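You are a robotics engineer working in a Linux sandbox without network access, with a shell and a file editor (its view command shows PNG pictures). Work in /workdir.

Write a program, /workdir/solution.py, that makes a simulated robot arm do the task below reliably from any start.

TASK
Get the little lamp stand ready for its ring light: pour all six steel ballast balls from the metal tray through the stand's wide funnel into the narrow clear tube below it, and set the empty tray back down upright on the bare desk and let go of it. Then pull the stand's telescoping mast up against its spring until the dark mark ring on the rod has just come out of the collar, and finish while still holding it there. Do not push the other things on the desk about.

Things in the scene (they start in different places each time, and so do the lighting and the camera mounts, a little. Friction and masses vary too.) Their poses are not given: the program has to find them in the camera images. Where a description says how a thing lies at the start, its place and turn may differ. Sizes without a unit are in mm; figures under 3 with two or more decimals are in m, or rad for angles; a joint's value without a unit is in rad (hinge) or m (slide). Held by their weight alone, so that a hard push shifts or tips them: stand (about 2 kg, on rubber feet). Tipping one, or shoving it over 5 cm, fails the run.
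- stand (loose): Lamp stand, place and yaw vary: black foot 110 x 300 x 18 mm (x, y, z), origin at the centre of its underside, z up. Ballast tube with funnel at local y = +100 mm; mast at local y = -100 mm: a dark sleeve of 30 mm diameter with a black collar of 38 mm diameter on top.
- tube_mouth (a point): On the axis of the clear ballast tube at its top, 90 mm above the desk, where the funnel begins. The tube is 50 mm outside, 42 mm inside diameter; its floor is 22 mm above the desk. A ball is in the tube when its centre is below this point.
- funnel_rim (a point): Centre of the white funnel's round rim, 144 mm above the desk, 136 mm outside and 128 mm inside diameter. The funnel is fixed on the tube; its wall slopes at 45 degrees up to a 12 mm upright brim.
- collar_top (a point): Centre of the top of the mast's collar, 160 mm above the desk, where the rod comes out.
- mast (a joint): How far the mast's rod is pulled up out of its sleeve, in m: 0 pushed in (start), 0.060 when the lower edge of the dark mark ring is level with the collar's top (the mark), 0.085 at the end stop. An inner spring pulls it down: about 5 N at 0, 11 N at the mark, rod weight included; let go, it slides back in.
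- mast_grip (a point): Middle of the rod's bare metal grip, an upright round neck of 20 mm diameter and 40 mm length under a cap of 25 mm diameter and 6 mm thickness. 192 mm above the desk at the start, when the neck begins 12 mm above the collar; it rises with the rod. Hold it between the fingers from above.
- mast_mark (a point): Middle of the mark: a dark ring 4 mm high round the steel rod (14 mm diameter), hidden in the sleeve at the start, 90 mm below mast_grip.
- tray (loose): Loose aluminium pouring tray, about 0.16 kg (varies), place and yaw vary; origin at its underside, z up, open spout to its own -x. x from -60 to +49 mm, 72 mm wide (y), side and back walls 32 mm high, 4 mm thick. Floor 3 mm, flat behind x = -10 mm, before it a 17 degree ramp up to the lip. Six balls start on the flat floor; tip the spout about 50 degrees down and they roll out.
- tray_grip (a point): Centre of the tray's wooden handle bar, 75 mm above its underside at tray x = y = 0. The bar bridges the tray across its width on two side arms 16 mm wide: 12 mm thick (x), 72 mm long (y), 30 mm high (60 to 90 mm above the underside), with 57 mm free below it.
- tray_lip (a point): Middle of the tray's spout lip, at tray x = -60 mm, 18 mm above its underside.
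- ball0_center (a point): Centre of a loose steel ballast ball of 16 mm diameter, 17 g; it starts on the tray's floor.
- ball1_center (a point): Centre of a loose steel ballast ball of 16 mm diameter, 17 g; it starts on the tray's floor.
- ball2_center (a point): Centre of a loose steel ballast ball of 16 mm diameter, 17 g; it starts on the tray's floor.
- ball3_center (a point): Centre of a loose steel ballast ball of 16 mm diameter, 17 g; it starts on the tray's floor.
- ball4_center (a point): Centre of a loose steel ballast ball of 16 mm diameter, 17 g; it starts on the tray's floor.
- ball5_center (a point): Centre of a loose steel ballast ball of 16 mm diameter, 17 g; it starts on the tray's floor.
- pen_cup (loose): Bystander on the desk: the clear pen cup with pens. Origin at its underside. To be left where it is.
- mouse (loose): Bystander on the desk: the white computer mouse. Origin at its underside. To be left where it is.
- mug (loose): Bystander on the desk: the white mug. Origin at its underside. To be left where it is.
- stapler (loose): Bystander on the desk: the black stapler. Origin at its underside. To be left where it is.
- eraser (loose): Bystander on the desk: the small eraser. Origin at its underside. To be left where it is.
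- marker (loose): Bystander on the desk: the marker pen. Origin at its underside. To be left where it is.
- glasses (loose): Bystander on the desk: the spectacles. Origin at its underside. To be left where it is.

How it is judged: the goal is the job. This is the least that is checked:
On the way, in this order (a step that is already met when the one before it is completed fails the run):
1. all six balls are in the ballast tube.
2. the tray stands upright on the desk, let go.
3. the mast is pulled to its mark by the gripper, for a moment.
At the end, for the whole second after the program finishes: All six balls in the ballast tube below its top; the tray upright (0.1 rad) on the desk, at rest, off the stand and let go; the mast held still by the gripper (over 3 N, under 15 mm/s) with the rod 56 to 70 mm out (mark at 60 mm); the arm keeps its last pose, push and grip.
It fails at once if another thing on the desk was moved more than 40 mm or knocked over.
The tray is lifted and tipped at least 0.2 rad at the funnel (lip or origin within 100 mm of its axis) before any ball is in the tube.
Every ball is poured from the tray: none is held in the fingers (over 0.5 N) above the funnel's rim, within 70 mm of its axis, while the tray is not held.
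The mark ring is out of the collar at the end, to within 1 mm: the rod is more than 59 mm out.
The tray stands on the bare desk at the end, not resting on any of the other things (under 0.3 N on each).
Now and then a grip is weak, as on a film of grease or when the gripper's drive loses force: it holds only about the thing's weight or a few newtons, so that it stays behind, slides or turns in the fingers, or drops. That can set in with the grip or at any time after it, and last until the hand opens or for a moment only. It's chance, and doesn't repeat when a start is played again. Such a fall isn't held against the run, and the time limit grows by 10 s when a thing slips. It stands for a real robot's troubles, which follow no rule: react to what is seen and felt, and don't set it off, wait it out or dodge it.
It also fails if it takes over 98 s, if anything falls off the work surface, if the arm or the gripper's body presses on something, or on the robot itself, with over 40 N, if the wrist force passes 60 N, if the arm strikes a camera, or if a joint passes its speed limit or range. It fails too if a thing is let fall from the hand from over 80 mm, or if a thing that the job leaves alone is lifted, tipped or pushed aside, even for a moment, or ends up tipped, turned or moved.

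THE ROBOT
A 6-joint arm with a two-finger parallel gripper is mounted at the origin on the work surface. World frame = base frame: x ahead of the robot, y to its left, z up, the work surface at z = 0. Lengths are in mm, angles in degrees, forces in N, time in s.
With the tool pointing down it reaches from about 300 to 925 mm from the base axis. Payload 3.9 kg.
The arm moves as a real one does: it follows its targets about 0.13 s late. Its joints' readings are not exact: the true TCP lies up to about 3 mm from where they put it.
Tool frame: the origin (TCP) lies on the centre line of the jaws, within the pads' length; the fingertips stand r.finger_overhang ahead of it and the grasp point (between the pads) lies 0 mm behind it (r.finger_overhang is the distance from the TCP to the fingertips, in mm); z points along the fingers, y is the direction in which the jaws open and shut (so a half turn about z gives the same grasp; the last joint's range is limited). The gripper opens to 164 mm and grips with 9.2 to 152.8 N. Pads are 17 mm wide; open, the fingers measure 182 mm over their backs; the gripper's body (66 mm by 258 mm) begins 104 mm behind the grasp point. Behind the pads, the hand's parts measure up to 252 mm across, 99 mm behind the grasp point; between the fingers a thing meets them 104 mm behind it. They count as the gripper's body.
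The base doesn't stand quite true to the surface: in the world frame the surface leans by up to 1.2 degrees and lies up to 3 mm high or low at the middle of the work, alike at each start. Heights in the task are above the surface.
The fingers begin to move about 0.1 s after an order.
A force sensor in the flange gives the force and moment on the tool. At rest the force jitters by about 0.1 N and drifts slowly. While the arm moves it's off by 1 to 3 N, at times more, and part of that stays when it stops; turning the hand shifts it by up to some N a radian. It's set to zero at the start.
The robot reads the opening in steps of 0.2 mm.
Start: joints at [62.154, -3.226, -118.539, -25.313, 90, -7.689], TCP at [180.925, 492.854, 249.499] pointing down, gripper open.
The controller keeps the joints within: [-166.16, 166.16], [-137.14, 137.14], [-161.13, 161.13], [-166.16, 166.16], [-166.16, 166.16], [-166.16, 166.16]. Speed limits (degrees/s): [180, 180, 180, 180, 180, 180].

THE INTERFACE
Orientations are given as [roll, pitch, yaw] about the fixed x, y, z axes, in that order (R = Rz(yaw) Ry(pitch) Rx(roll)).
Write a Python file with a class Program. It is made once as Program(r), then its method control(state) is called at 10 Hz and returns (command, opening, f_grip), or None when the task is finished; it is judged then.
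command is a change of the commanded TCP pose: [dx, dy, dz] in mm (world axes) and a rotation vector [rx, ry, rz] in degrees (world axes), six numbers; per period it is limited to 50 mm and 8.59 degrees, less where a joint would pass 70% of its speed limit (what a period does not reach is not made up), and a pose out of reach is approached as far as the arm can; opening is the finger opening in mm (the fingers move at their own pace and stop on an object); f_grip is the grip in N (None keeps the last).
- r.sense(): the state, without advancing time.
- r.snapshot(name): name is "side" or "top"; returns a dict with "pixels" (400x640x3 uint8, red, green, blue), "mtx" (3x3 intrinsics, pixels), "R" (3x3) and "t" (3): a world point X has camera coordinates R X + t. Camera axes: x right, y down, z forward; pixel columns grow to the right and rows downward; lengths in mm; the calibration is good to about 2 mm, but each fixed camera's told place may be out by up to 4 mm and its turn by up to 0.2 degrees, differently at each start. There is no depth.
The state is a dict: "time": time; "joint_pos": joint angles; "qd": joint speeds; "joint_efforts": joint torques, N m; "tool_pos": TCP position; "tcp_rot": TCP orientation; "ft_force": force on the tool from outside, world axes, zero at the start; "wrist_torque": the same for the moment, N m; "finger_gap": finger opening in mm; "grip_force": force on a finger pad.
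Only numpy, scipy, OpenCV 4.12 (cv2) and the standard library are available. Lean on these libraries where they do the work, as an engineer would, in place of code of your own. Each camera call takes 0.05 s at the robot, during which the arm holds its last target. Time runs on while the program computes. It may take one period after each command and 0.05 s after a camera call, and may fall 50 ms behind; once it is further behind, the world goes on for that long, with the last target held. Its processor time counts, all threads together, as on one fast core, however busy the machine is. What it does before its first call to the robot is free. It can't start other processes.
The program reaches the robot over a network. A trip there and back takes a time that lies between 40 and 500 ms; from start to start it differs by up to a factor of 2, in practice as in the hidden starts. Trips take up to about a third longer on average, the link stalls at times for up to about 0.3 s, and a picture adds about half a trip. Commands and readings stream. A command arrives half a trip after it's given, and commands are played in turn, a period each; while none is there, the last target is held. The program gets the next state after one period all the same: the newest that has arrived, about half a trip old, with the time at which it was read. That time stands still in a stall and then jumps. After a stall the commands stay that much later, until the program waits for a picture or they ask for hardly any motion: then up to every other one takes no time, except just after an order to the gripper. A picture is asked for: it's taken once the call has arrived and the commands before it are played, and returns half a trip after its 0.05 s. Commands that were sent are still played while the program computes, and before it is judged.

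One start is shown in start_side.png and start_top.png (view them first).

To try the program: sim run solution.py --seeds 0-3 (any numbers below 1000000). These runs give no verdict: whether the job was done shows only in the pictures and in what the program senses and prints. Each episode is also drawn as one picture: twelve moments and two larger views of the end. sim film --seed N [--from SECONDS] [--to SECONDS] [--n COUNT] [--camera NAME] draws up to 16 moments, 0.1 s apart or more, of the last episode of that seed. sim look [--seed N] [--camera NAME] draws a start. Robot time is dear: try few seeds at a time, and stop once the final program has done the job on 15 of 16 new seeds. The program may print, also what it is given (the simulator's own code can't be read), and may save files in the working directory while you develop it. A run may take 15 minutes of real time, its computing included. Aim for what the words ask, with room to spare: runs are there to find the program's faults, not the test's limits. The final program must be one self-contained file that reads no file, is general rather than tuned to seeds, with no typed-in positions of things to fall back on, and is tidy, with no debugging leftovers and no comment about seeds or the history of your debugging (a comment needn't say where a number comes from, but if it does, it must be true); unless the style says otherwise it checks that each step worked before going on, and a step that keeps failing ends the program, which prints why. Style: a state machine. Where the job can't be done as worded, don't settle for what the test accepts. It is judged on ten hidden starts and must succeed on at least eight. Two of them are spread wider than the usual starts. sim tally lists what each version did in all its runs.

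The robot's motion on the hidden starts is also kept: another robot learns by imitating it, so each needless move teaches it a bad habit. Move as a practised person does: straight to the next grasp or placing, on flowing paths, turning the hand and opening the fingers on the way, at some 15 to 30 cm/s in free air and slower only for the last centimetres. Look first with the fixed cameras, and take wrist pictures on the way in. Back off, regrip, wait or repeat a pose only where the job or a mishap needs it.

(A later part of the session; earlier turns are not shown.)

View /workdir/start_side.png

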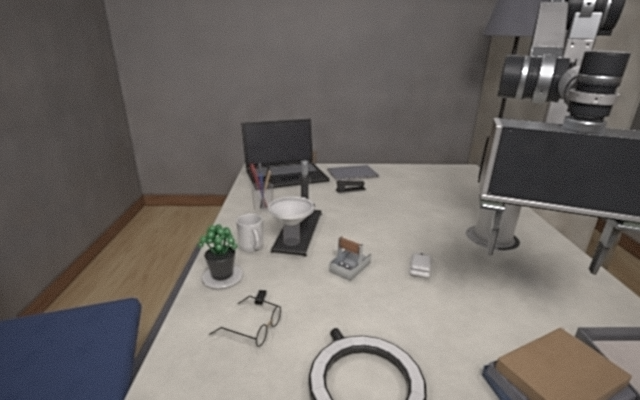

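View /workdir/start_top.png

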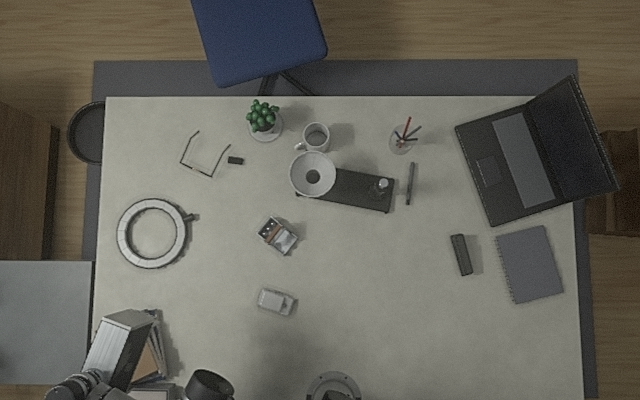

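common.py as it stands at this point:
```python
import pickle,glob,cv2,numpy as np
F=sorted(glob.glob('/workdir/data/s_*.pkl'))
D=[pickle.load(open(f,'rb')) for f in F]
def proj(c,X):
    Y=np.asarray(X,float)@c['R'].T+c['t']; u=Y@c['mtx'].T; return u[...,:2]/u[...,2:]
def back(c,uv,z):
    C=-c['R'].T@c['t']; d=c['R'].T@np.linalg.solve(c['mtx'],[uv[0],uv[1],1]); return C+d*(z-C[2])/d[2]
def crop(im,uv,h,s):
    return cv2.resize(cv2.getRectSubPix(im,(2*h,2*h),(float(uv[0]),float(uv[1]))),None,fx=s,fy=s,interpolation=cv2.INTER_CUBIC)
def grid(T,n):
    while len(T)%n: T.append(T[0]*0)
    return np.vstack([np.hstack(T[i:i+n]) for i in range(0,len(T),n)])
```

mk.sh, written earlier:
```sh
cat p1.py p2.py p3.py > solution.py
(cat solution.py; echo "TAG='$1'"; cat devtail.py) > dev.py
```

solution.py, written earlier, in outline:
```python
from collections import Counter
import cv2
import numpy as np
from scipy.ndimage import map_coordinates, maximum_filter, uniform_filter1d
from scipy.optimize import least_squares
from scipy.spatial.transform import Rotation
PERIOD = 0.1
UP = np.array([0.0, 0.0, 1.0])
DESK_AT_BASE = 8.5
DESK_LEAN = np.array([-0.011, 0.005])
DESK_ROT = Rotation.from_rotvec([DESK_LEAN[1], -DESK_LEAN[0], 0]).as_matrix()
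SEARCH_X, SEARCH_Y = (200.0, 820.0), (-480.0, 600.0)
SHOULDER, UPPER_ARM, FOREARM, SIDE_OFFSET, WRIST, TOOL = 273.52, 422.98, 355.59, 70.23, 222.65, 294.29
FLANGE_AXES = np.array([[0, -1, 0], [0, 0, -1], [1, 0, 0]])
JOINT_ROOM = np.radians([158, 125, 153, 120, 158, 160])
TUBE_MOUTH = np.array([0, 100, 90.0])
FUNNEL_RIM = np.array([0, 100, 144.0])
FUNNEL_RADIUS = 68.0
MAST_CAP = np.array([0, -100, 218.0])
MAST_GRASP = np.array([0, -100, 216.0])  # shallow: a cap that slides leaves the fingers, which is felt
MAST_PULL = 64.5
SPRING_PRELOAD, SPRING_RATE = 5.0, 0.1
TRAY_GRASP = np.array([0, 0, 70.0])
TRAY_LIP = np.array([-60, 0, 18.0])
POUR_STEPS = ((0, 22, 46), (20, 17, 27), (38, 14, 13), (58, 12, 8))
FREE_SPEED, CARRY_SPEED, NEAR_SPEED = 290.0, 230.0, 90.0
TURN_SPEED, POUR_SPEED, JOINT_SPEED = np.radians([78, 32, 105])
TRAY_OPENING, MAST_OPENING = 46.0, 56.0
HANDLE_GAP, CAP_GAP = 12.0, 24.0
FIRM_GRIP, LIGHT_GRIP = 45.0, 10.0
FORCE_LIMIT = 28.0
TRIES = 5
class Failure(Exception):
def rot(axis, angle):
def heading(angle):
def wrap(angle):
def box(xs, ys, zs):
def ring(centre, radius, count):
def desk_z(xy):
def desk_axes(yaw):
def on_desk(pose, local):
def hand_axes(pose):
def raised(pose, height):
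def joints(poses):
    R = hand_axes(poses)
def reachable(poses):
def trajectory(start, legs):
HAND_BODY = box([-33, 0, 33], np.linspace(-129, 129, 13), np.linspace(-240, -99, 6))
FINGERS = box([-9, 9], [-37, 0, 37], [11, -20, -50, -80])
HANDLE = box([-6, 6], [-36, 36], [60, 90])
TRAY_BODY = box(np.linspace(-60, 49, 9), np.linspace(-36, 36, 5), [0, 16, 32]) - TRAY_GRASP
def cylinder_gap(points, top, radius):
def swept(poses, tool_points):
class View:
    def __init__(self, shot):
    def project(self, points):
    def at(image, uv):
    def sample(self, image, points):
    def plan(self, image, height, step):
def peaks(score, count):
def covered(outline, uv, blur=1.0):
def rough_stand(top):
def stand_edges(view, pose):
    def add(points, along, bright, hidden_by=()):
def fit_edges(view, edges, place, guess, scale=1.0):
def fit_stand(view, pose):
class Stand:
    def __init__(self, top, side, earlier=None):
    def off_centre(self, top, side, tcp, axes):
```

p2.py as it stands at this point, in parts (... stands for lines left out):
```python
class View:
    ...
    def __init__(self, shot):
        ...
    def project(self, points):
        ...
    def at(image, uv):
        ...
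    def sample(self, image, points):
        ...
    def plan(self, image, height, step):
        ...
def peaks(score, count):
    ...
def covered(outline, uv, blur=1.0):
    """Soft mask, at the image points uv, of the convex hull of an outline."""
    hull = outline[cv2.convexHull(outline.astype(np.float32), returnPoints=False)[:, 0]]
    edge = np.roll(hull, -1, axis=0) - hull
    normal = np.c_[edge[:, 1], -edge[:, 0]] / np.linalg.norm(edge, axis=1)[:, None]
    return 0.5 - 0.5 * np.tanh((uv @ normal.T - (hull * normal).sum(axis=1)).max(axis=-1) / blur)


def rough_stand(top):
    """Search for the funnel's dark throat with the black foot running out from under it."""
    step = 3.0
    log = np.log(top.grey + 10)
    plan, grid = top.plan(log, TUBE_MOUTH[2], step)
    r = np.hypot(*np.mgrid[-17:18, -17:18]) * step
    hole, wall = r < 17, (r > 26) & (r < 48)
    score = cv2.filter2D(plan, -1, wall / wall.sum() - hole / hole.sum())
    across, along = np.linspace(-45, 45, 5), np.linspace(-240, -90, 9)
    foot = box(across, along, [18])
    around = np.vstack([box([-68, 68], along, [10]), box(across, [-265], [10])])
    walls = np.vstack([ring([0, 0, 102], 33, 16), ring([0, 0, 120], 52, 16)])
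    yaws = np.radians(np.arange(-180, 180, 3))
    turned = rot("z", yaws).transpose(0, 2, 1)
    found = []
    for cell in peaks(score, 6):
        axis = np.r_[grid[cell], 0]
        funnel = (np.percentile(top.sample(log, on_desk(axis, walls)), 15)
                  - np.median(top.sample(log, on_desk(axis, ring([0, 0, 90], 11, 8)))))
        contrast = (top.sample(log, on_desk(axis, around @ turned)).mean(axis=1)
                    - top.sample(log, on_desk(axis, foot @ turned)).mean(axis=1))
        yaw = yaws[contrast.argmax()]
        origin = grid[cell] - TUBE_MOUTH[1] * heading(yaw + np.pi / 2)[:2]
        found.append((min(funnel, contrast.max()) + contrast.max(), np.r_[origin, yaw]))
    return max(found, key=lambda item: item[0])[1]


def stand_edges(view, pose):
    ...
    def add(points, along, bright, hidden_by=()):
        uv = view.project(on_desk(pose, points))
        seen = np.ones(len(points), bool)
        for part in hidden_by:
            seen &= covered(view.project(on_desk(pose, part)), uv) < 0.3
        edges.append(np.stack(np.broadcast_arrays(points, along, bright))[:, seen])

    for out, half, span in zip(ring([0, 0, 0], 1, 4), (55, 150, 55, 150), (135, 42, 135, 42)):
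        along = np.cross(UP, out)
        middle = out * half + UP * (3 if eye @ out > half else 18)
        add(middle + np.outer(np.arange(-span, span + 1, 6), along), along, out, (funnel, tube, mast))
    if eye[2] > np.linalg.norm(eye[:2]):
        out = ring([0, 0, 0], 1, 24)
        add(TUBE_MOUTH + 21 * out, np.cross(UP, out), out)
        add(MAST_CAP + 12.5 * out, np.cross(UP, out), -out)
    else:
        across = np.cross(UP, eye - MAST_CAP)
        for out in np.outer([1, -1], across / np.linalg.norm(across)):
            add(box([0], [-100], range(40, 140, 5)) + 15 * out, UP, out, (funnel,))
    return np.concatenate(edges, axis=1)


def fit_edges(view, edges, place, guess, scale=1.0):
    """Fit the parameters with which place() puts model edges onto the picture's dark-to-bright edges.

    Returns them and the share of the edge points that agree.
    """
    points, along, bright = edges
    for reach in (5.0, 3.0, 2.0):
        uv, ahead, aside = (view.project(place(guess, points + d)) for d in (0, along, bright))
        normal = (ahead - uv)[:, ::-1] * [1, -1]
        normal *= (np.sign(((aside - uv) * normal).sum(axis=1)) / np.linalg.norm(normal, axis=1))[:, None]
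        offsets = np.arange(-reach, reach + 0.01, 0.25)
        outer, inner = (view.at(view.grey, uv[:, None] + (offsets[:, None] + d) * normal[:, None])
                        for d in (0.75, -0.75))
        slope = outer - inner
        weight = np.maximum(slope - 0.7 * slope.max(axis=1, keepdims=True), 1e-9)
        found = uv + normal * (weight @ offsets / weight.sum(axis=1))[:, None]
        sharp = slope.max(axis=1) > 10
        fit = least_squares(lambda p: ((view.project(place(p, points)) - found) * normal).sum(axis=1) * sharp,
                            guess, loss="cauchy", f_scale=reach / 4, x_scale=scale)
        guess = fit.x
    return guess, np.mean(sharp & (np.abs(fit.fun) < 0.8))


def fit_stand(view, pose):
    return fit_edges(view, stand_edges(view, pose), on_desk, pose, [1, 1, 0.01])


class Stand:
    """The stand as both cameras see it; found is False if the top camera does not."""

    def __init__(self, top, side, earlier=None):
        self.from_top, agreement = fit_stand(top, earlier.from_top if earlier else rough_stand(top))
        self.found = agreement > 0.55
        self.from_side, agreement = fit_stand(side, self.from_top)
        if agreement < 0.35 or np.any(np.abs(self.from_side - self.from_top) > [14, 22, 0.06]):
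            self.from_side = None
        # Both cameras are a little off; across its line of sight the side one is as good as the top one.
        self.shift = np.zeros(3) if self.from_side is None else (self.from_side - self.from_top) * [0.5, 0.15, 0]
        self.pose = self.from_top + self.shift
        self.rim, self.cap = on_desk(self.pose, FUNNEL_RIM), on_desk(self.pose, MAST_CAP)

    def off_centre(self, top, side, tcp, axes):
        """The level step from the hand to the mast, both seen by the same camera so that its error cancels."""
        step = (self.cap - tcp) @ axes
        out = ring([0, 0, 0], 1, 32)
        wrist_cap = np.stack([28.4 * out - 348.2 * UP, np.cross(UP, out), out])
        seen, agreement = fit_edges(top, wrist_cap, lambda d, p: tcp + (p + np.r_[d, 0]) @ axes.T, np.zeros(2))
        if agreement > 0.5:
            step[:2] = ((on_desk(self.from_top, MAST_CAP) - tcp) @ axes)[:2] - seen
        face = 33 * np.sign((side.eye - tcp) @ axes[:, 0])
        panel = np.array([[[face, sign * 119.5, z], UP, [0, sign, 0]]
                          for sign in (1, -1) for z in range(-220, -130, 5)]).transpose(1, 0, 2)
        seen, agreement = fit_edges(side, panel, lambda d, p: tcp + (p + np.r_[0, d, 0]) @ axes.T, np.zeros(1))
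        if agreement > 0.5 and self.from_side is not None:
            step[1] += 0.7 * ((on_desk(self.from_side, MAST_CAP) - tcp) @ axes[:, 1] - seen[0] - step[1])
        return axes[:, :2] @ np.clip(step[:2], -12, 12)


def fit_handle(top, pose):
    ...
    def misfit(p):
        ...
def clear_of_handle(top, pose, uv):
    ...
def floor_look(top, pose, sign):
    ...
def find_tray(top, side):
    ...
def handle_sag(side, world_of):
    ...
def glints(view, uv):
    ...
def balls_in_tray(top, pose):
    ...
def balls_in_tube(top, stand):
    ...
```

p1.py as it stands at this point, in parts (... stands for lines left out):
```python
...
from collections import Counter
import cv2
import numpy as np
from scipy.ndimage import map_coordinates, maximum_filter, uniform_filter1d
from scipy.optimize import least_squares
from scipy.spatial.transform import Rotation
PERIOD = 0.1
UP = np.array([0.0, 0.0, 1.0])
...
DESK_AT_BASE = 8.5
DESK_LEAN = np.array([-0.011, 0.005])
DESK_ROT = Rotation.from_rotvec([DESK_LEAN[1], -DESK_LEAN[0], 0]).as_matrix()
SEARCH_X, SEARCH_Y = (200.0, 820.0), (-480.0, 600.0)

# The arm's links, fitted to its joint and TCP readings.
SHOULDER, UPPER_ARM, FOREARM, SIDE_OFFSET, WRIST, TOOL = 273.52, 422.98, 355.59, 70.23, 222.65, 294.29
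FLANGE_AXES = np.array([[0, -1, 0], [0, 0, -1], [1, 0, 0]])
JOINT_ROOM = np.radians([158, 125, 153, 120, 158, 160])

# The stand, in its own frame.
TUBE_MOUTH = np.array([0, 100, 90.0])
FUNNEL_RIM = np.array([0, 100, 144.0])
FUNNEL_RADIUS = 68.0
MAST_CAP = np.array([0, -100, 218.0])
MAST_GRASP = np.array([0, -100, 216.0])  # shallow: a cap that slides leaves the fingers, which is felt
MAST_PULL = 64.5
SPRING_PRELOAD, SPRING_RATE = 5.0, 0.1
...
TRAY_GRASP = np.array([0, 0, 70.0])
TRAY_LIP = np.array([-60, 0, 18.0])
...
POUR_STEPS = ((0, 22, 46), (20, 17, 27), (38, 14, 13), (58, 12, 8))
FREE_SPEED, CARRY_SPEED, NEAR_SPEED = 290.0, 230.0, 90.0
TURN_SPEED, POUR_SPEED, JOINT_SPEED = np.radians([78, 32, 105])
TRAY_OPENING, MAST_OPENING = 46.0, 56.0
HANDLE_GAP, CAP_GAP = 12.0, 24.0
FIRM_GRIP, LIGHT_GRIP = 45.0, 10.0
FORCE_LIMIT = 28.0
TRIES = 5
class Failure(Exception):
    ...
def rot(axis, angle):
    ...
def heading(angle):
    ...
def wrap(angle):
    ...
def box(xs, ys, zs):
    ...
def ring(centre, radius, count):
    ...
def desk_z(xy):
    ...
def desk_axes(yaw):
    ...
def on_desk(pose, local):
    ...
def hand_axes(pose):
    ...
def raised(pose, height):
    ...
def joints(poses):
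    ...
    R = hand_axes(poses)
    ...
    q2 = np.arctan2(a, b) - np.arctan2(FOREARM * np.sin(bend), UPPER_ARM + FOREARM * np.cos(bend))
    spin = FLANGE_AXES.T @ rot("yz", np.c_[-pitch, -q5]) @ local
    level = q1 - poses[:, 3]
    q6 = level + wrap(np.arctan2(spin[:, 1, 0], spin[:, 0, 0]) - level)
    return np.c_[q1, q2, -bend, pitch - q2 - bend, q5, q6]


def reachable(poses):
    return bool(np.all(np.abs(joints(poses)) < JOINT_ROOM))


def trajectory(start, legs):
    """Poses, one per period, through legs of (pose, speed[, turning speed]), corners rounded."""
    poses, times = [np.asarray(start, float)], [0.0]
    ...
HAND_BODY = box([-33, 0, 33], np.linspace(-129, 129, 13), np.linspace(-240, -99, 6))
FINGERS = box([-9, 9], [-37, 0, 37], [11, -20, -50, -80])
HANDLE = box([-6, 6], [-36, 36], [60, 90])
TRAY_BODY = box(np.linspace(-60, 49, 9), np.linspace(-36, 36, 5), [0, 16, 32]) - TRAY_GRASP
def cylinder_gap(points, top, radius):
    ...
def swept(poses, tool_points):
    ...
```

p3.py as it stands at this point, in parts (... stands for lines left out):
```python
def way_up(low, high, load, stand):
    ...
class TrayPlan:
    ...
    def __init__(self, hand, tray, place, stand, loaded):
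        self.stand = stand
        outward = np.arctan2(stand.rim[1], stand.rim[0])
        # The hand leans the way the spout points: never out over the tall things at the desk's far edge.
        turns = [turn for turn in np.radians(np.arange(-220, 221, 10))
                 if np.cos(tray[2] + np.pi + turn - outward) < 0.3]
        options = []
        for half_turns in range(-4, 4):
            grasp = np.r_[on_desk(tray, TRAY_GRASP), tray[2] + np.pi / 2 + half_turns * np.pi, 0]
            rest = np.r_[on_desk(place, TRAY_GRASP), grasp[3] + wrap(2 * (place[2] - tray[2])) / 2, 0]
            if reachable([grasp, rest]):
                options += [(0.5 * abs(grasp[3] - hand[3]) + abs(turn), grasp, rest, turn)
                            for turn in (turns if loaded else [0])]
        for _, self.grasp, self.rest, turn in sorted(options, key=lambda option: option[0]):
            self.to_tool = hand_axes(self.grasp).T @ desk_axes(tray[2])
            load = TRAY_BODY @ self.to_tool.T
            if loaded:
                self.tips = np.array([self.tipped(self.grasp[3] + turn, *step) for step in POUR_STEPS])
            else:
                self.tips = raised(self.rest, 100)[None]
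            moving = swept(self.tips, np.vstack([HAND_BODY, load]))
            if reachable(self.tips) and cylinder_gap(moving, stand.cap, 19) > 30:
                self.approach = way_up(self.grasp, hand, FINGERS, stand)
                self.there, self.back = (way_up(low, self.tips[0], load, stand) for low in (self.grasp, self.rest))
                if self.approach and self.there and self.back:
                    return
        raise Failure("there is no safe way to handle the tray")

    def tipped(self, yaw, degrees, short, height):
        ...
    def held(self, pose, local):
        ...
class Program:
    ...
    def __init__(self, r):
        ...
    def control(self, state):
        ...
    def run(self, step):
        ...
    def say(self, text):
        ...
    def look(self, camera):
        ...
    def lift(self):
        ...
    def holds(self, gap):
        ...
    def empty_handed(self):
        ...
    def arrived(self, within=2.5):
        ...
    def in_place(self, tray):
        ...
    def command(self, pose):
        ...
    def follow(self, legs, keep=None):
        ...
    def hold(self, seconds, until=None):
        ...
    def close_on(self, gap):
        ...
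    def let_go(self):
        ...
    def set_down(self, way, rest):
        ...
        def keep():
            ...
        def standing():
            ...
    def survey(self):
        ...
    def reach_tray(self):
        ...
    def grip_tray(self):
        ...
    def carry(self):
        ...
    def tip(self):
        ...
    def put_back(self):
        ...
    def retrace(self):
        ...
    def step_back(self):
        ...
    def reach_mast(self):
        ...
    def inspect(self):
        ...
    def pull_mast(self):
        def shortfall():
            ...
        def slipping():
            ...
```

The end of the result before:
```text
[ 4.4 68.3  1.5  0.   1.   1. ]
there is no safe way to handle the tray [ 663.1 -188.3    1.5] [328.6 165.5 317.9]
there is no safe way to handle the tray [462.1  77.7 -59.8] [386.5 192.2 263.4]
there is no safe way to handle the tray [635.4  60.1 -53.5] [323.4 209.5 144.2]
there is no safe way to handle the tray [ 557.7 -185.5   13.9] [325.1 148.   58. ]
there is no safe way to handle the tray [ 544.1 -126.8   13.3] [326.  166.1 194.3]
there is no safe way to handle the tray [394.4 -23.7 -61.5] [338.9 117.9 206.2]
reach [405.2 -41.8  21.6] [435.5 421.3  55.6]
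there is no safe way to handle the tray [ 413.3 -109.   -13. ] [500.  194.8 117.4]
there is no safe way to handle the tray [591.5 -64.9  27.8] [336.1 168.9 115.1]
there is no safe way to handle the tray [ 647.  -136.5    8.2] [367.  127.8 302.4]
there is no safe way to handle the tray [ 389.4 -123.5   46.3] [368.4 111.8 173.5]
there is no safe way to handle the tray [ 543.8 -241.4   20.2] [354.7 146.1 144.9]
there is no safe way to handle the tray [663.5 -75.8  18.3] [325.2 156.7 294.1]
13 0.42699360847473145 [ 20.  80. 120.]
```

```bash
cd /workdir; cat > t5.py <<'E'
from common import *
from solution import *
np.set_printoptions(precision=1,suppress=True,linewidth=200)
for k,d in enumerate(D):
  r=[]
  for j in (0,1):
    top,side=View(d['top'][j]),View(d['side'][j])
    p=rough_stand(top); p1,q=fit_stand(top,p); p2,q2=fit_stand(side,p1)
    r.append((((p-p1)*[1,1,57.3]),round(q,2),(p2-p1)*[1,1,57.3],round(q2,2)))
  print(k,*r[0],'|',*r[1])
E
python3 t5.py
```

```text
0 [-5.  -1.7 -0.4] 0.92 [ 3.1 -6.6  0.2] 0.58 | [-5.  -1.7 -0.4] 0.92 [ 1.8 -6.9  1.4] 0.64
1 [-1.  -3.2 -0.4] 1.0 [-1.8  1.1 -0.2] 0.69 | [-1.  -3.2 -0.5] 1.0 [-1.7  1.2 -0.2] 0.69
2 [-1.3 -3.5 -0.5] 1.0 [-1.3  6.3  0.3] 0.65 | [-1.3 -3.5 -0.5] 1.0 [-1.3  6.3  0.2] 0.67
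3 [-6.4 -1.7 -2. ] 0.96 [0.5 0.4 2.3] 0.63 | [-6.3 -1.7 -2. ] 0.96 [0.7 0.5 2.5] 0.64
4 [-3.1 -3.5 -1.2] 0.97 [3.8 4.5 0.3] 0.67 | [-3.1 -3.5 -1.2] 0.97 [3.8 4.5 0.3] 0.69
5 [ 1.  -2.5  2.6] 1.0 [-3.1  0.   0. ] 0.65 | [-4.1 -3.4 -0.4] 1.0 [-3.1  0.1  0. ] 0.66
6 [ 2.4 -2.7  0.5] 1.0 [-1.4  2.1 -0.4] 0.62 | [-2.8 -3.6 -2.5] 1.0 [-1.7  2.4 -0.1] 0.64
7 [-1.6 -0.6  0.7] 0.91 [4.1 0.8 0.7] 0.62 | [-1.6 -0.5  0.6] 0.9 [3.9 0.9 0.5] 0.64
8 [ 0.7 -1.9  1.1] 1.0 [-3.7 -6.2  0. ] 0.65 | [-4.4 -2.6 -1.9] 0.99 [-3.8 -6.1 -0.1] 0.64
9 [2.3 3.5 1.4] 0.9 [-1.  10.3  0.2] 0.71 | [2.3 0.4 1.4] 0.91 [-1.1 10.   0.3] 0.72
10 [-3.6 -2.2 -0.2] 0.99 [1.5 8.2 0.4] 0.68 | [-3.7 -2.1 -0.1] 0.99 [1.6 8.4 0.2] 0.68
11 [-1.9  0.4  0.9] 0.95 [ 8.1 -2.5 -0. ] 0.66 | [-1.8  0.5  0.9] 0.97 [ 8.2 -2.3 -0. ] 0.66
12 [-6.5 -1.3 -2. ] 1.0 [ 1.  -4.7  0.2] 0.66 | [-3.5 -4.3 -2. ] 1.0 [ 1.1 -4.9  0.3] 0.66
13 [-5.1  1.1 -1.4] 1.0 [-3.3 -3.6  0.2] 0.61 | [-5.1  1.2 -1.4] 1.0 [-3.2 -3.7  0.3] 0.59
14 [-4.3  2.2 -1.3] 0.91 [ 4.9 -3.3  0.2] 0.61 | [0.9 1.9 1.7] 0.9 [ 4.6 -3.4  0. ] 0.65
15 [-2.6 -1.   0.4] 1.0 [-1.   0.9  0.4] 0.72 | [-2.6 -1.   0.4] 1.0 [-0.7  0.6  0.6] 0.71
16 [-3.  -3.1 -0.5] 0.94 [ 4.1 -4.4  0.2] 0.66 | [-3.  -2.9 -0.5] 0.94 [ 4.1 -4.4  0.2] 0.67
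17 [-4.2 -3.4 -1.4] 0.97 [  6.4 -11.5   0.1] 0.61 | [-4.1 -3.3 -1.4] 0.97 [  6.3 -11.7   0. ] 0.61
18 [-1.3 -4.8 -0.1] 0.99 [-1.4  4.5  0.2] 0.67 | [-1.3 -4.8 -0.1] 1.0 [-1.5  4.5  0.2] 0.64
19 [-5.9 -2.5 -1.7] 0.99 [ 4.4 -7.5 -0. ] 0.67 | [9.6 7.8 3.5] 0.53 [  0.4 -20.6  -0.6] 0.29
20 [ 1.8 -0.7  2.1] 0.97 [ 5.1  0.2 -0.2] 0.57 | [ 1.8 -0.7  2.1] 0.98 [2.7 0.3 0.9] 0.57
21 [-1.6 -4.6 -0.4] 1.0 [-4.9 -0.4 -1.8] 0.44 | [-1.6 -4.5 -0.4] 0.99 [-4.8 -0.3 -1.7] 0.42
22 [ 3.1 -2.   1.8] 0.99 [-1.1  0.7  0.1] 0.7 | [ 3.1 -2.   1.8] 0.98 [-0.9  0.9  0. ] 0.72
23 [-1.8  0.4  1.1] 0.99 [1.2 0.9 0.6] 0.64 | [-1.8  0.4  1.1] 0.99 [1.4 1.2 0.6] 0.64
24 [ 0.5 -1.3  2.1] 0.98 [  3.2 -12.7   0.2] 0.7 | [ 0.5 -1.3  2. ] 0.99 [  3.3 -12.7   0.3] 0.7
25 [-2.2 -3.3 -1. ] 0.96 [-0.2 -0.5 -0.3] 0.71 | [-2.1 -3.4 -0.9] 0.95 [-0.  -0.4 -0.2] 0.72
26 [ 0.9 -2.3 -1.2] 0.9 [6.2 0.4 0.5] 0.73 | [-5.2 -2.4 -1.2] 0.91 [6.1 0.4 0.4] 0.73
27 [-5.2 -2.3 -2.2] 1.0 [-5.4  6.9 -0.1] 0.62 | [-5.2 -2.2 -2.2] 1.0 [-5.3  6.7 -0.1] 0.62
28 [ 2.5 -4.7  1.7] 1.0 [ 2.5 -0.7 -0.1] 0.68 | [ 2.4 -4.7  1.8] 1.0 [ 2.5 -0.8 -0.1] 0.7
29 [ 1.6 -5.5  2.9] 1.0 [ 0.1  3.9 -0.2] 0.69 | [ 1.7 -5.6  2.9] 1.0 [-0.   3.9 -0.2] 0.69
30 [-3.9 -4.5 -1.2] 0.98 [ 10.9 -27.4  -0.2] 0.6 | [-3.9 -4.4 -1.2] 0.98 [ 10.9 -27.8  -0.3] 0.6
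31 [-5.5 -3.9 -2.2] 0.96 [-7.4 -6.2 -0.4] 0.62 | [-5.5 -3.9 -2.3] 0.96 [-7.6 -6.1 -0.5] 0.59
```

```bash
cd /workdir; python3 - <<'E'
s=open('p2.py').read()
a=s.index("def fit_edges"); b=s.index("class Stand")
s=s[:a]+'''def fit_edges(view, edges, place, guesses):
    """Fit the parameters with which place() puts model edges onto the picture's dark-to-bright edges.

    Starts from the best of the guesses; returns the parameters and the share of edge points that agree.
    """
    points, along, bright = edges
    uv, ahead, aside = (view.project(place(np.mean(guesses, axis=0), points + d)) for d in (0, along, bright))
    normal = (ahead - uv)[:, ::-1] * [1, -1]
    normal *= (np.sign(((aside - uv) * normal).sum(axis=1)) / np.linalg.norm(normal, axis=1))[:, None]

    def slope(uv):
        return view.at(view.grey, uv + 0.75 * normal) - view.at(view.grey, uv - 0.75 * normal)

    tried = np.array([view.project(place(guess, points)) for guess in guesses])
    best = guesses[np.argmax(np.tanh(slope(tried) / 50).sum(axis=1))]
    offsets = np.arange(-2, 2.01, 0.25)
    for _ in range(2):
        uv = view.project(place(best, points))
        rise = slope(uv + offsets[:, None, None] * normal)
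        weight = np.maximum(rise - 0.7 * rise.max(axis=0), 1e-9)
        found = uv + normal * (offsets @ weight / weight.sum(axis=0))[:, None]
        sharp = rise.max(axis=0) > 10
        fit = least_squares(lambda p: ((view.project(place(p, points)) - found) * normal).sum(axis=1) * sharp,
                            best, loss="soft_l1", f_scale=0.5)
        best = fit.x
    return best, np.mean(sharp & (np.abs(fit.fun) < 0.8))


def fit_stand(view, pose, xs, ys, degrees):
    """Refine the stand's pose, searching the given offsets; its yaw is kept if there are none for it."""
    unit = np.array([1, 1, np.radians(1) if degrees else 0])
    offset, agreement = fit_edges(view, stand_edges(view, pose), lambda d, p: on_desk(pose + d * unit, p),
                                  box(xs, ys, degrees or [0]))
    return pose + offset * unit, agreement


'''+s[b:]
s=s.replace("fit_stand(top, earlier.from_top if earlier else rough_stand(top))","fit_stand(top, rough, range(-9, 10, 3), range(-9, 10, 3), range(-4, 5, 2))").replace("earlier=None):\n","earlier=None):\n        rough = earlier.from_top if earlier else rough_stand(top)\n")
s=s.replace("fit_stand(side, self.from_top)","fit_stand(side, self.from_top, range(-12, 13, 2), range(-20, 21, 4), ())")
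s=s.replace("if agreement < 0.35 or np.any(np.abs(self.from_side - self.from_top) > [14, 22, 0.06]):","if agreement < 0.35:")
s=s.replace("tcp + (p + np.r_[d, 0]) @ axes.T, np.zeros(2))","tcp + (p + np.r_[d, 0]) @ axes.T, errors[:, :2])").replace("        out = ring([0, 0, 0], 1, 32)\n","        errors = box(range(-10, 11, 2), range(-10, 11, 2), [0])\n        out = ring([0, 0, 0], 1, 32)\n").replace("@ axes.T, np.zeros(1))","@ axes.T, errors[:11, 1:2])")
open('p2.py','w').write(s)
s=open('p1.py').read()
s=s.replace("[158, 125, 153, 120, 158, 160]","[160, 130, 159.5, 130, 160, 162]\n").replace("162]\n)","162])").replace('''def reachable(poses):
    return bool(np.all(np.abs(joints(poses)) < JOINT_ROOM))''','''def reachable(poses, spare=0.0):
    return bool(np.all(np.abs(joints(poses)) < JOINT_ROOM - spare))''')
open('p1.py','w').write(s)
s=open('p3.py').read()
s=s.replace("if reachable(self.tips) and","if reachable(self.tips, 0.1 if loaded else 0) and")
open('p3.py','w').write(s)
s=open('t5.py').read()
s=s.replace("fit_stand(top,p)","fit_stand(top,p,range(-9,10,3),range(-9,10,3),range(-4,5,2))").replace("fit_stand(side,p1)","fit_stand(side,p1,range(-12,13,2),range(-20,21,4),())")
open('t5.py','w').write(s)
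E
sh mk.sh c; python3 t5.py; python3 t2.py
cat > t6.py <<'E'
from common import *
from solution import *
np.set_printoptions(precision=1,suppress=True,linewidth=200)
for n in sorted(glob.glob('logs/[ab]_*')):
    L=pickle.load(open(n,'rb'));P=L['pics']; V=[View(p[3]) for p in P]; S=Stand(V[0],V[1]); k=4 if 'a_' in n else 3
    i=P[k][1]; print(n,S.off_centre(V[k],V[k+1],L['log'][i+1][0]['tool_pos'],hand_axes(P[k][2]))+L['log'][i+1][0]['tool_pos']-on_desk(L['stand'],MAST_CAP)*[1,1,0],(L['mast'][:2]-on_desk(L['stand'],MAST_CAP)[:2]),balls_in_tube(V[k],S))
E
python3 t6.py
```

```text
0 [-4.8 -1.8 -0.3] 0.95 [ 2.  -6.4  0. ] 0.6 | [-4.8 -1.8 -0.3] 0.95 [ 2.1 -6.8  0. ] 0.62
1 [-1.  -3.3 -0.4] 1.0 [-2.2  1.5  0. ] 0.69 | [-1.  -3.2 -0.5] 1.0 [-2.1  1.5  0. ] 0.69
2 [-1.3 -3.5 -0.5] 1.0 [-0.4  6.3  0. ] 0.65 | [-1.3 -3.6 -0.4] 1.0 [-0.5  6.5  0. ] 0.68
3 [-6.3 -1.7 -2. ] 0.96 [2.7 0.2 0. ] 0.71 | [-6.3 -1.7 -2. ] 0.96 [2.8 0.5 0. ] 0.66
4 [-3.1 -3.6 -1.2] 0.97 [4.8 4.9 0. ] 0.67 | [-3.  -3.5 -1.2] 0.97 [4.7 4.8 0. ] 0.69
5 [ 1.1 -2.5  2.6] 1.0 [-2.   0.3  0. ] 0.69 | [-4.1 -3.4 -0.4] 1.0 [-2.   0.2  0. ] 0.74
6 [ 2.4 -2.7  0.5] 1.0 [-1.   2.5  0. ] 0.64 | [-2.8 -3.6 -2.6] 1.0 [-1.2  2.7  0. ] 0.66
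7 [-1.6 -0.7  0.6] 0.89 [3.1 0.7 0. ] 0.67 | [-1.5 -0.6  0.7] 0.91 [3.2 0.9 0. ] 0.71
8 [ 0.7 -2.   1.1] 0.99 [-3.1 -6.   0. ] 0.64 | [-4.4 -2.6 -2. ] 1.0 [-3.2 -5.7  0. ] 0.64
9 [2.3 3.4 1.4] 0.89 [-0.2 10.7  0. ] 0.72 | [2.4 0.2 1.4] 0.91 [-0.4 10.4  0. ] 0.72
10 [-3.6 -2.2 -0.2] 0.99 [1.1 8.8 0. ] 0.69 | [-3.7 -2.2 -0.1] 0.99 [1.2 9.  0. ] 0.69
11 [-1.8  0.3  1. ] 0.97 [ 8.1 -1.5  0. ] 0.66 | [-1.8  0.3  1. ] 0.97 [ 8.2 -1.3  0. ] 0.66
12 [-6.5 -1.4 -2. ] 1.0 [ 1.9 -4.7  0. ] 0.7 | [-3.5 -4.3 -2.1] 1.0 [ 2. -5.  0.] 0.67
13 [-5.1  1.1 -1.4] 1.0 [-3.6 -2.9  0. ] 0.63 | [-5.1  1.2 -1.4] 1.0 [-3.6 -2.8  0. ] 0.64
14 [-4.3  2.  -1.4] 0.91 [ 3.7 -3.6  0. ] 0.61 | [1.  1.8 1.7] 0.9 [ 3.6 -3.3  0. ] 0.65
15 [-2.6 -1.   0.4] 1.0 [-0.9  1.7  0. ] 0.71 | [-2.5 -1.   0.4] 1.0 [-0.6  1.6  0. ] 0.7
16 [-3.  -3.4 -0.5] 0.95 [ 5.3 -4.8  0. ] 0.81 | [-3.  -3.2 -0.5] 0.95 [ 5.1 -4.8  0. ] 0.78
17 [-4.1 -3.4 -1.4] 0.97 [  5.3 -11.6   0. ] 0.73 | [-4.1 -3.4 -1.4] 0.97 [  5.2 -11.7   0. ] 0.75
18 [-1.2 -4.8 -0.1] 0.99 [-0.5  4.4  0. ] 0.72 | [-1.3 -4.8 -0.1] 1.0 [-0.5  4.2  0. ] 0.75
19 [-5.9 -2.5 -1.8] 0.99 [ 3.8 -7.   0. ] 0.67 | [10.1 10.1  3.5] 0.51 [ 286.7 1025.1    0. ] 0.01
20 [ 1.9 -0.8  2.2] 0.98 [3.7 0.1 0. ] 0.64 | [ 1.9 -0.8  2.2] 0.98 [3.9 0.1 0. ] 0.59
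21 [-1.6 -4.6 -0.4] 1.0 [-6.2  0.   0. ] 0.31 | [-1.6 -4.5 -0.4] 0.99 [-6.3  0.1  0. ] 0.28
22 [ 3.2 -2.1  1.7] 0.99 [-0.3  0.7  0. ] 0.75 | [ 3.2 -2.1  1.7] 0.98 [-0.2  1.   0. ] 0.75
23 [-1.7  0.4  1.1] 0.99 [1.6 2.6 0. ] 0.65 | [-1.7  0.4  1.1] 0.99 [1.7 2.9 0. ] 0.63
24 [ 0.6 -1.3  2.1] 0.98 [  4.  -12.5   0. ] 0.71 | [ 0.6 -1.3  2.1] 0.99 [  4.1 -12.5   0. ] 0.7
25 [-2.1 -3.6 -1. ] 0.97 [ 0.  -0.1  0. ] 0.74 | [-2.  -3.6 -1. ] 0.98 [ 0.2 -0.   0. ] 0.75
26 [ 0.9 -2.5 -1.2] 0.91 [7.  0.5 0. ] 0.72 | [-5.1 -2.5 -1.2] 0.91 [6.9 0.6 0. ] 0.73
27 [-5.2 -2.2 -2.2] 1.0 [-6.7  7.   0. ] 0.71 | [-5.1 -2.2 -2.2] 1.0 [-6.6  6.7  0. ] 0.67
28 [ 2.5 -4.7  1.8] 1.0 [ 1.6 -0.5  0. ] 0.71 | [ 2.4 -4.7  1.8] 1.0 [ 1.6 -0.7  0. ] 0.7
29 [ 1.6 -5.5  3. ] 1.0 [-0.5  4.2  0. ] 0.69 | [ 1.7 -5.6  2.9] 1.0 [-0.5  4.2  0. ] 0.7
30 [-3.8 -4.4 -1.1] 0.98 [ 7.4 -6.4  0. ] 0.64 | [-3.8 -4.4 -1.2] 0.98 [ 7.3 -6.9  0. ] 0.64
31 [-5.5 -4.1 -2.2] 0.96 [-8.3 -6.3  0. ] 0.64 | [-5.5 -4.1 -2.3] 0.96 [-8.4 -6.3  0. ] 0.62
[ 4.4 68.3  1.5  0.   1.   1. ]
there is no safe way to handle the tray [462.1  77.7 -59.8] [386.5 192.2 263.4]
there is no safe way to handle the tray [ 413.3 -109.   -13. ] [500.  194.8 117.4]
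2 0.2686502933502197 [ 20.  80. 120.]
logs/a_9345.pkl [ -0.1  -5.3 193.8] [-0.3  0.1] True
logs/a_9347.pkl [ -2.3  -1.4 195.5] [-0.3  0.1] True
logs/b_12902.pkl [ -5.1  -0.4 219. ] [-5.8 -0.8] True
logs/b_12904.pkl [ -0.2   1.9 217.5] [-1.2  1.7] True
logs/b_12907.pkl [  0.3  -0.5 218.5] [-0.2 -0.8] True
logs/b_12909.pkl [  0.9   0.2 218.3] [ 2.1 -0.3] True
logs/b_13842.pkl [  2.1   1.  218.5] [1.1 0.6] True
logs/b_13943.pkl [ -1.    0.1 216.8] [ 0.  -0.3] True
logs/b_13996.pkl [  1.    4.5 218.4] [0.3 4. ] True
logs/b_14000.pkl [ -5.4  -1.3 218.5] [-5.7 -1.8] True
```

```bash
cd /workdir; cat > t7.py <<'E'
from common import *
from solution import *
np.set_printoptions(precision=2,suppress=True,linewidth=200)
d=D[19]
for j in (0,1): print(rough_stand(View(d['top'][j])))
T=[]
for k in (19,21,0,8):
  d=D[k]; top,side=View(d['top'][0]),View(d['side'][0]); S=Stand(top,side)
  p,q=fit_stand(side,S.from_top,range(-12,13,2),range(-20,21,4),())
  uv=side.project(on_desk(p,[0,0,60])); im=crop(d['side'][0]['pixels'][...,::-1].copy(),uv,50,8)
  for x in side.project(on_desk(p,stand_edges(side,p)[0])): cv2.circle(im,tuple(np.round((x-uv+50)*8-.5).astype(int)),1,(0,255,0))
  T.append(im)
cv2.imwrite('pics/z.png',grid(T,2))
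E
python3 t7.py
```

View /workdir/pics/z.png

```text
[ 550.1  -107.11   -0.31]
[ 535.79 -202.19    2.93]
```

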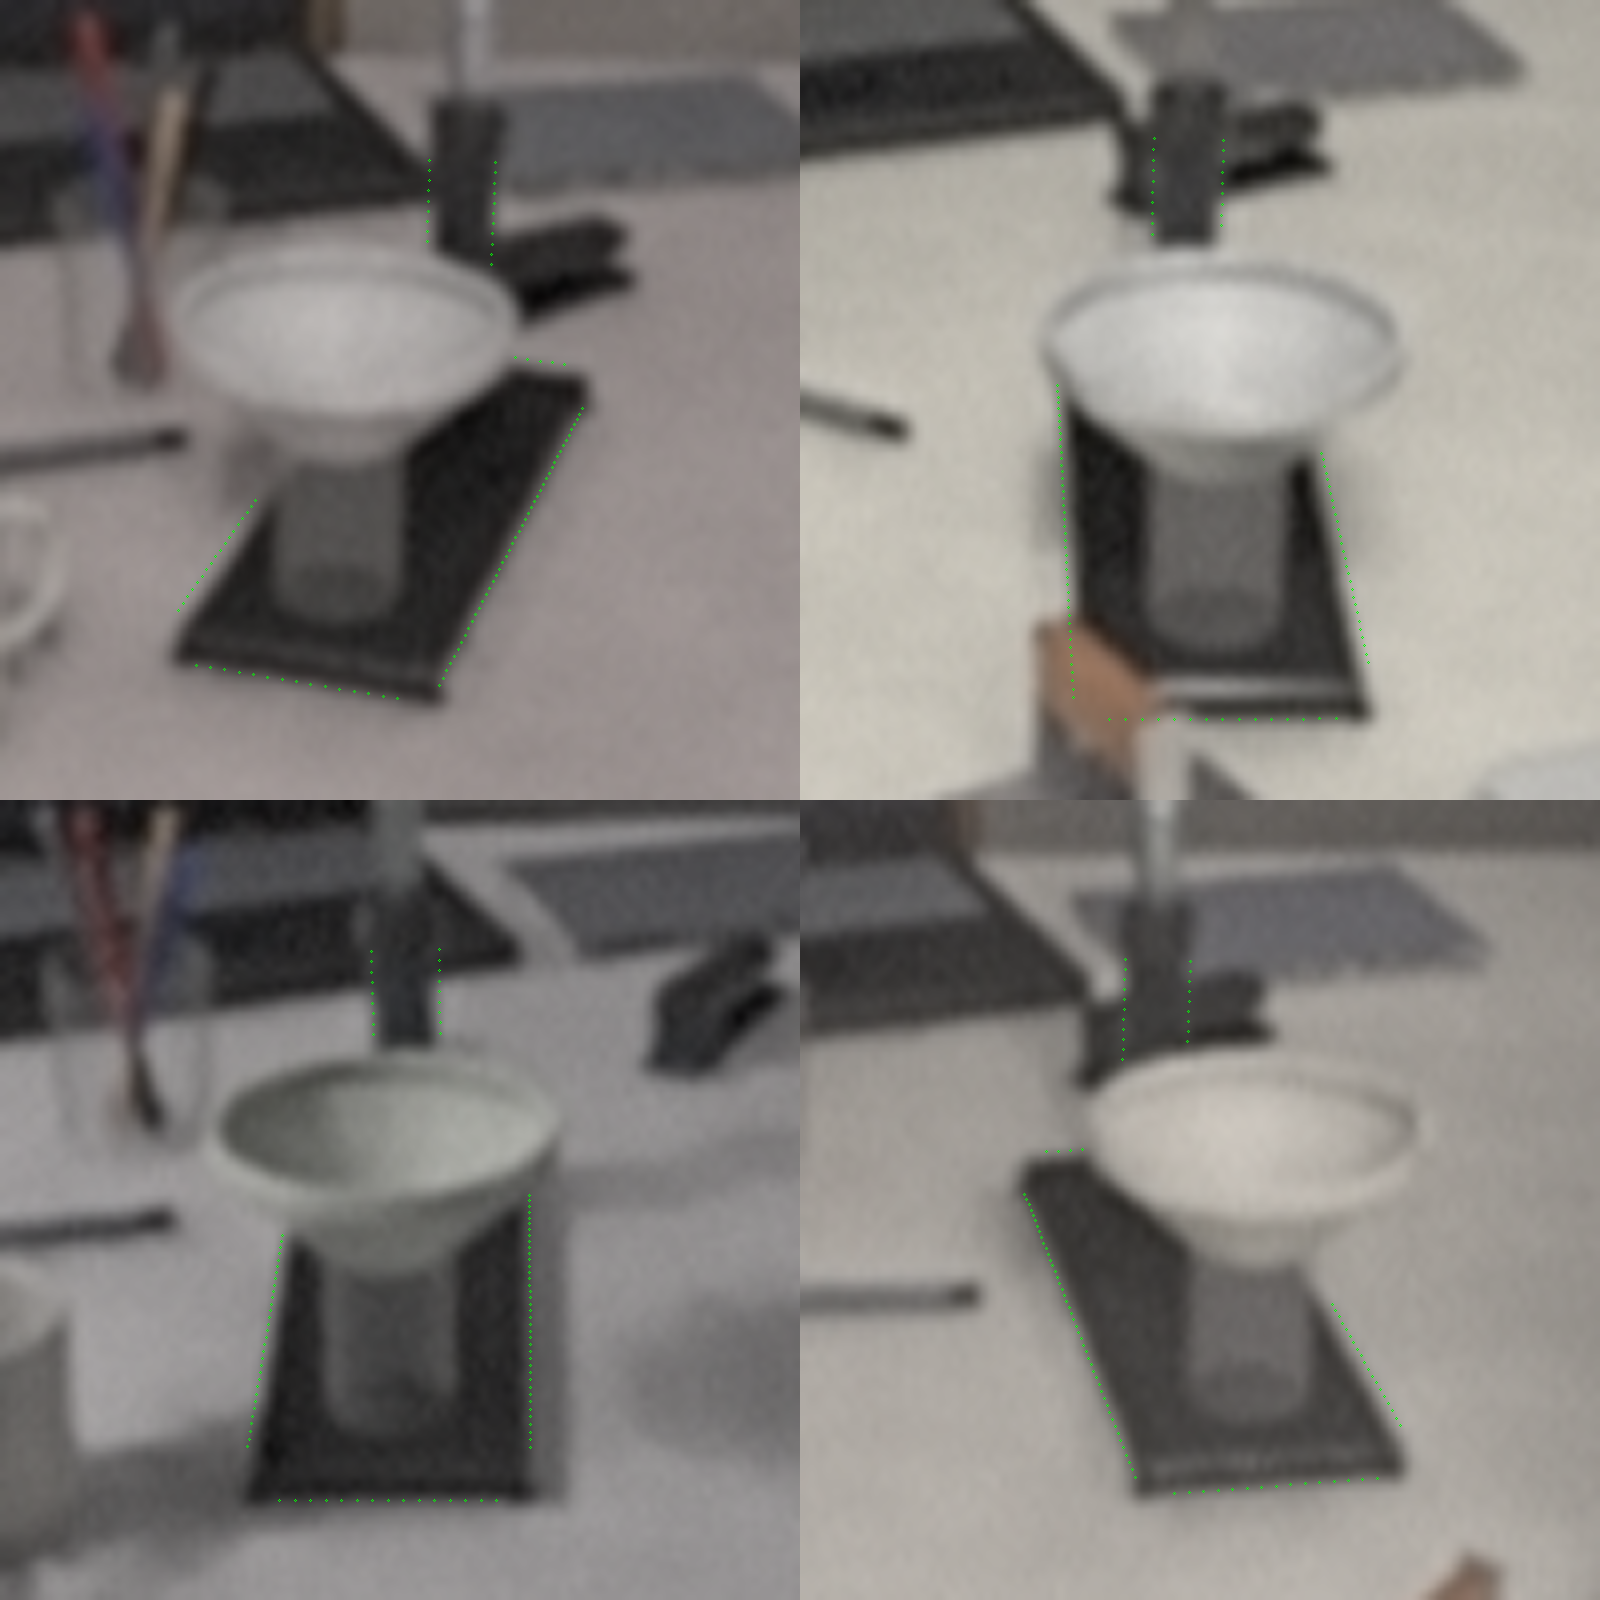

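```bash
cd /workdir; python3 - <<'E'
s=open('p2.py').read()
s=s.replace("def rough_stand(top):\n    \"\"\"Search for the funnel's dark throat with the black foot running out from under it.\"\"\"","def rough_stands(top):\n    \"\"\"Likely poses: a dark throat in a bright funnel, with the black foot running out from under it.\"\"\"")
s=s.replace("return max(found, key=lambda item: item[0])[1]","return [pose for _, pose in sorted(found, key=lambda item: -item[0])[:3]]")
a=s.index("        rough = earlier"); b=s.index("        self.from_side, agreement")
s=s[:a]+'''        fits = [fit_stand(top, rough, range(-9, 10, 3), range(-9, 10, 3), range(-4, 5, 2))
                for rough in ([earlier.from_top] if earlier else rough_stands(top))]
        self.from_top, agreement = max(fits, key=lambda fit: fit[1])
        self.found = agreement > 0.6
'''+s[b:]
s=s.replace("middle = out * half + UP * (3 if eye @ out > half else 18)","middle = out * (half - INS[0]) + UP * (INS[1] if eye @ out > half else INS[2])")
s=s.replace("range(40, 140, 5)) + 15 * out","range(40, 140, 3)) + INS[3] * out")
s=s.replace("best, loss=\"soft_l1\", f_scale=0.5)","best, bounds=(best - 8, best + 8), loss=\"soft_l1\", f_scale=0.5)")
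open('p2.py','w').write(s)
E
sh mk.sh c; cat > t8.py <<'E'
from common import *
import solution as S
from solution import *
S.INS=[0,3,18,15]
V=[(View(d['top'][0]),View(d['side'][0])) for d in D[:20]]
P=[Stand(*v).from_top for v in V]
def res(view,pose):
    e=stand_edges(view,pose); return e
for ins in ([0,3,18,15],[1,3,15,14],[2,3,15,14],[2,5,13,14],[1,5,12,14],[2,3,12,14],[3,3,15,14],[0,5,10,14],[1,7,12,14]):
    S.INS=ins
    print(ins,np.mean([[fit_stand(t,p,[0],[0],[0])[1],fit_stand(s,p,range(-12,13,3),range(-20,21,5),())[1]] for (t,s),p in zip(V,P)],0).round(3))
E
python3 t8.py
```

```text
[0, 3, 18, 15] [0.973 0.679]
[1, 3, 15, 14] [0.969 0.872]
[2, 3, 15, 14] [0.956 0.91 ]
[2, 5, 13, 14] [0.946 0.91 ]
[1, 5, 12, 14] [0.966 0.913]
[2, 3, 12, 14] [0.944 0.912]
[3, 3, 15, 14] [0.784 0.911]
[0, 5, 10, 14] [0.97  0.885]
[1, 7, 12, 14] [0.966 0.894]
```

```bash
cd /workdir; python3 - <<'E'
s=open('p2.py').read()
s=s.replace("middle = out * (half - INS[0]) + UP * (INS[1] if eye @ out > half else INS[2])","middle = out * (half - 1.2) + UP * (4 if eye @ out > half else 13)  # the foot's edges are rounded")
s=s.replace("INS[3] * out","14 * out")
open('p2.py','w').write(s)
s=open('p3.py').read()
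a=s.index("        # The hand leans the way"); b=s.index("        options = []")
s=s[:a]+'''        turns = np.radians(np.arange(-220, 221, 10)) if loaded else np.zeros(1)
        # The hand leans the way the spout points: only as a last resort out towards the desk's far edge.
        costs = np.abs(turns) + 10 * (np.cos(tray[2] + np.pi + turns - outward) > 0.3)
'''+s[b:]
s=s.replace('''[(0.5 * abs(grasp[3] - hand[3]) + abs(turn), grasp, rest, turn)
                            for turn in (turns if loaded else [0])]''','''[(cost + 0.5 * abs(grasp[3] - hand[3]), grasp, rest, turn)
                            for cost, turn in zip(costs, turns)]''')
open('p3.py','w').write(s)
E
sh mk.sh c; python3 t2.py; python3 t6.py
cat > fault.py <<'E'

_B2=Program
class Program(_B2):
    """imitates grip faults for testing: FAULT=(state, period in that state, periods, kind)"""
    def say(s,t):
        super().say(t)
        if ' ' not in t: s._n=0; s._cur=t
    def control(s,st):
        if not hasattr(s,'_todo'): s._todo=list(FAULTS); s._left=0
        if s._left>0 and s._kind=='read': st=dict(st,grip_force=2.0)
        c=super().control(st); s._n+=1
        if c is None: return c
        if s._todo and s._cur==s._todo[0][0] and s._n>=s._todo[0][1]:
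            _,_,s._left,s._kind=s._todo.pop(0); s._gap=st['finger_gap']; print('FAULT',s._kind,st['tool_pos'].round(),s.pose[:3].round())
        if s._left>0:
            s._left-=1
            if s._kind=='open' and c[1]==0: c=(c[0],s._gap+2.5,c[2])
        return c
E
mkf(){ (cat dev.py; echo "FAULTS=$2"; cat fault.py) > $1; }
mkf f1.py "[('carry',2,5,'open'),('pull_mast',12,1,'open')]"
mkf f2.py "[('carry',11,3,'open'),('put_back',17,3,'open')]"
mkf f3.py "[('carry',12,6,'read'),('tip',8,6,'read'),('pull_mast',12,3,'read')]"
sim run f1.py --seeds 10; sim run f2.py --seeds 11;  sim run f3.py --seeds 12
```

```text
[ 4.4 68.3  1.5  1.   1.   1. ]
there is no safe way to handle the tray [462.1  77.7 -59.8] [386.5 192.2 263.4]
1 1.442143440246582 [ 20.  80. 120.]
logs/a_9345.pkl [  0.2  -5.8 193.8] [-0.3  0.1] True
logs/a_9347.pkl [ -3.   -1.6 195.5] [-0.3  0.1] True
logs/b_12902.pkl [ -4.4  -0.8 219. ] [-5.8 -0.8] True
logs/b_12904.pkl [  0.3   1.6 217.5] [-1.2  1.7] True
logs/b_12907.pkl [  0.9  -0.9 218.5] [-0.2 -0.8] True
logs/b_12909.pkl [  0.6  -0.5 218.3] [ 2.1 -0.3] True
logs/b_13842.pkl [  2.7   0.6 218.5] [1.1 0.6] True
logs/b_13943.pkl [ -0.7  -0.2 216.8] [ 0.  -0.3] True
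logs/b_13996.pkl [  1.4   4.2 218.4] [0.3 4. ] True
logs/b_14000.pkl [ -4.9  -1.7 218.5] [-5.7 -1.8] True
seed 10: ran (26.42 s, 0.17 s of it while the program computed)
  peaks (forces smoothed over 0.04 s; joint_speed as a share of its limit): {'wrist_N': 21.45, 'joint_speed': 0.49}
  printed:
    ID c_20764
      0.0 s  survey
      0.3 s  reach_tray
      2.8 s  grip_tray
      3.3 s  carry
    FAULT open [413. 271.  76.] [412. 270.  76.]
      3.7 s  retrace
      5.4 s  grip_tray
      6.0 s  carry
      8.5 s  tip
     11.4 s  put_back
     14.9 s  reach_mast
     18.2 s  inspect
     18.9 s  pull_mast
    FAULT open [ 561. -235.  224.] [ 561. -236.  245.]
     20.3 s  the grip on the mast is failing
     22.6 s  pull_mast
     25.0 s  done: balls poured, tray put back, mast held at its mark
seed 10 drawn, picture: /workdir/pics/film_46_10.png
1 run
seed 11: ran (25.95 s, 0.67 s of it while the program computed)
  peaks (forces smoothed over 0.04 s; joint_speed as a share of its limit): {'wrist_N': 4.42, 'joint_speed': 0.44}
  printed:
    ID c_21645
      0.0 s  survey
      0.3 s  reach_tray
      3.3 s  grip_tray
      3.8 s  carry
    FAULT open [550. 306. 152.] [554. 247. 181.]
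      5.0 s  retrace
      5.4 s  step_back
      8.3 s  survey
      8.7 s  reach_tray
     11.6 s  grip_tray
     12.1 s  carry
     14.9 s  tip
     17.8 s  put_back
    FAULT open [572. -45. 244.] [565.  44. 243.]
     20.0 s  step_back
     23.0 s  survey
     23.3 s  no upright tray is to be seen
     23.6 s  survey
     23.9 s  no upright tray is to be seen
     24.1 s  survey
     24.5 s  reach_tray
     24.5 s  stopped: there is no safe way to handle the tray
seed 11 drawn, picture: /workdir/pics/film_47_11.png
1 run
seed 12: ran (39.9 s, 0.13 s of it while the program computed)
  peaks (forces smoothed over 0.04 s; joint_speed as a share of its limit): {'wrist_N': 18.81, 'joint_speed': 0.45}
  printed:
    ID c_22926
      0.0 s  survey
      0.3 s  reach_tray
      3.4 s  grip_tray
      3.9 s  carry
    FAULT read [494. 299. 170.] [503. 242. 220.]
      5.1 s  retrace
      7.1 s  grip_tray
      7.7 s  carry
      9.9 s  tip
    FAULT read [520.  94. 245.] [509.  78. 243.]
     10.9 s  retrace
     14.7 s  grip_tray
     15.3 s  carry
     15.5 s  retrace
     18.0 s  grip_tray
     18.6 s  carry
     20.8 s  tip
     23.7 s  put_back
     28.7 s  reach_mast
     31.9 s  inspect
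     32.6 s  pull_mast
    FAULT read [ 483. -165.  219.] [ 484. -166.  239.]
     33.8 s  the grip on the mast is failing
     35.8 s  pull_mast
     38.4 s  done: balls poured, tray put back, mast held at its mark
seed 12 drawn, picture: /workdir/pics/film_48_12.png
1 run
```

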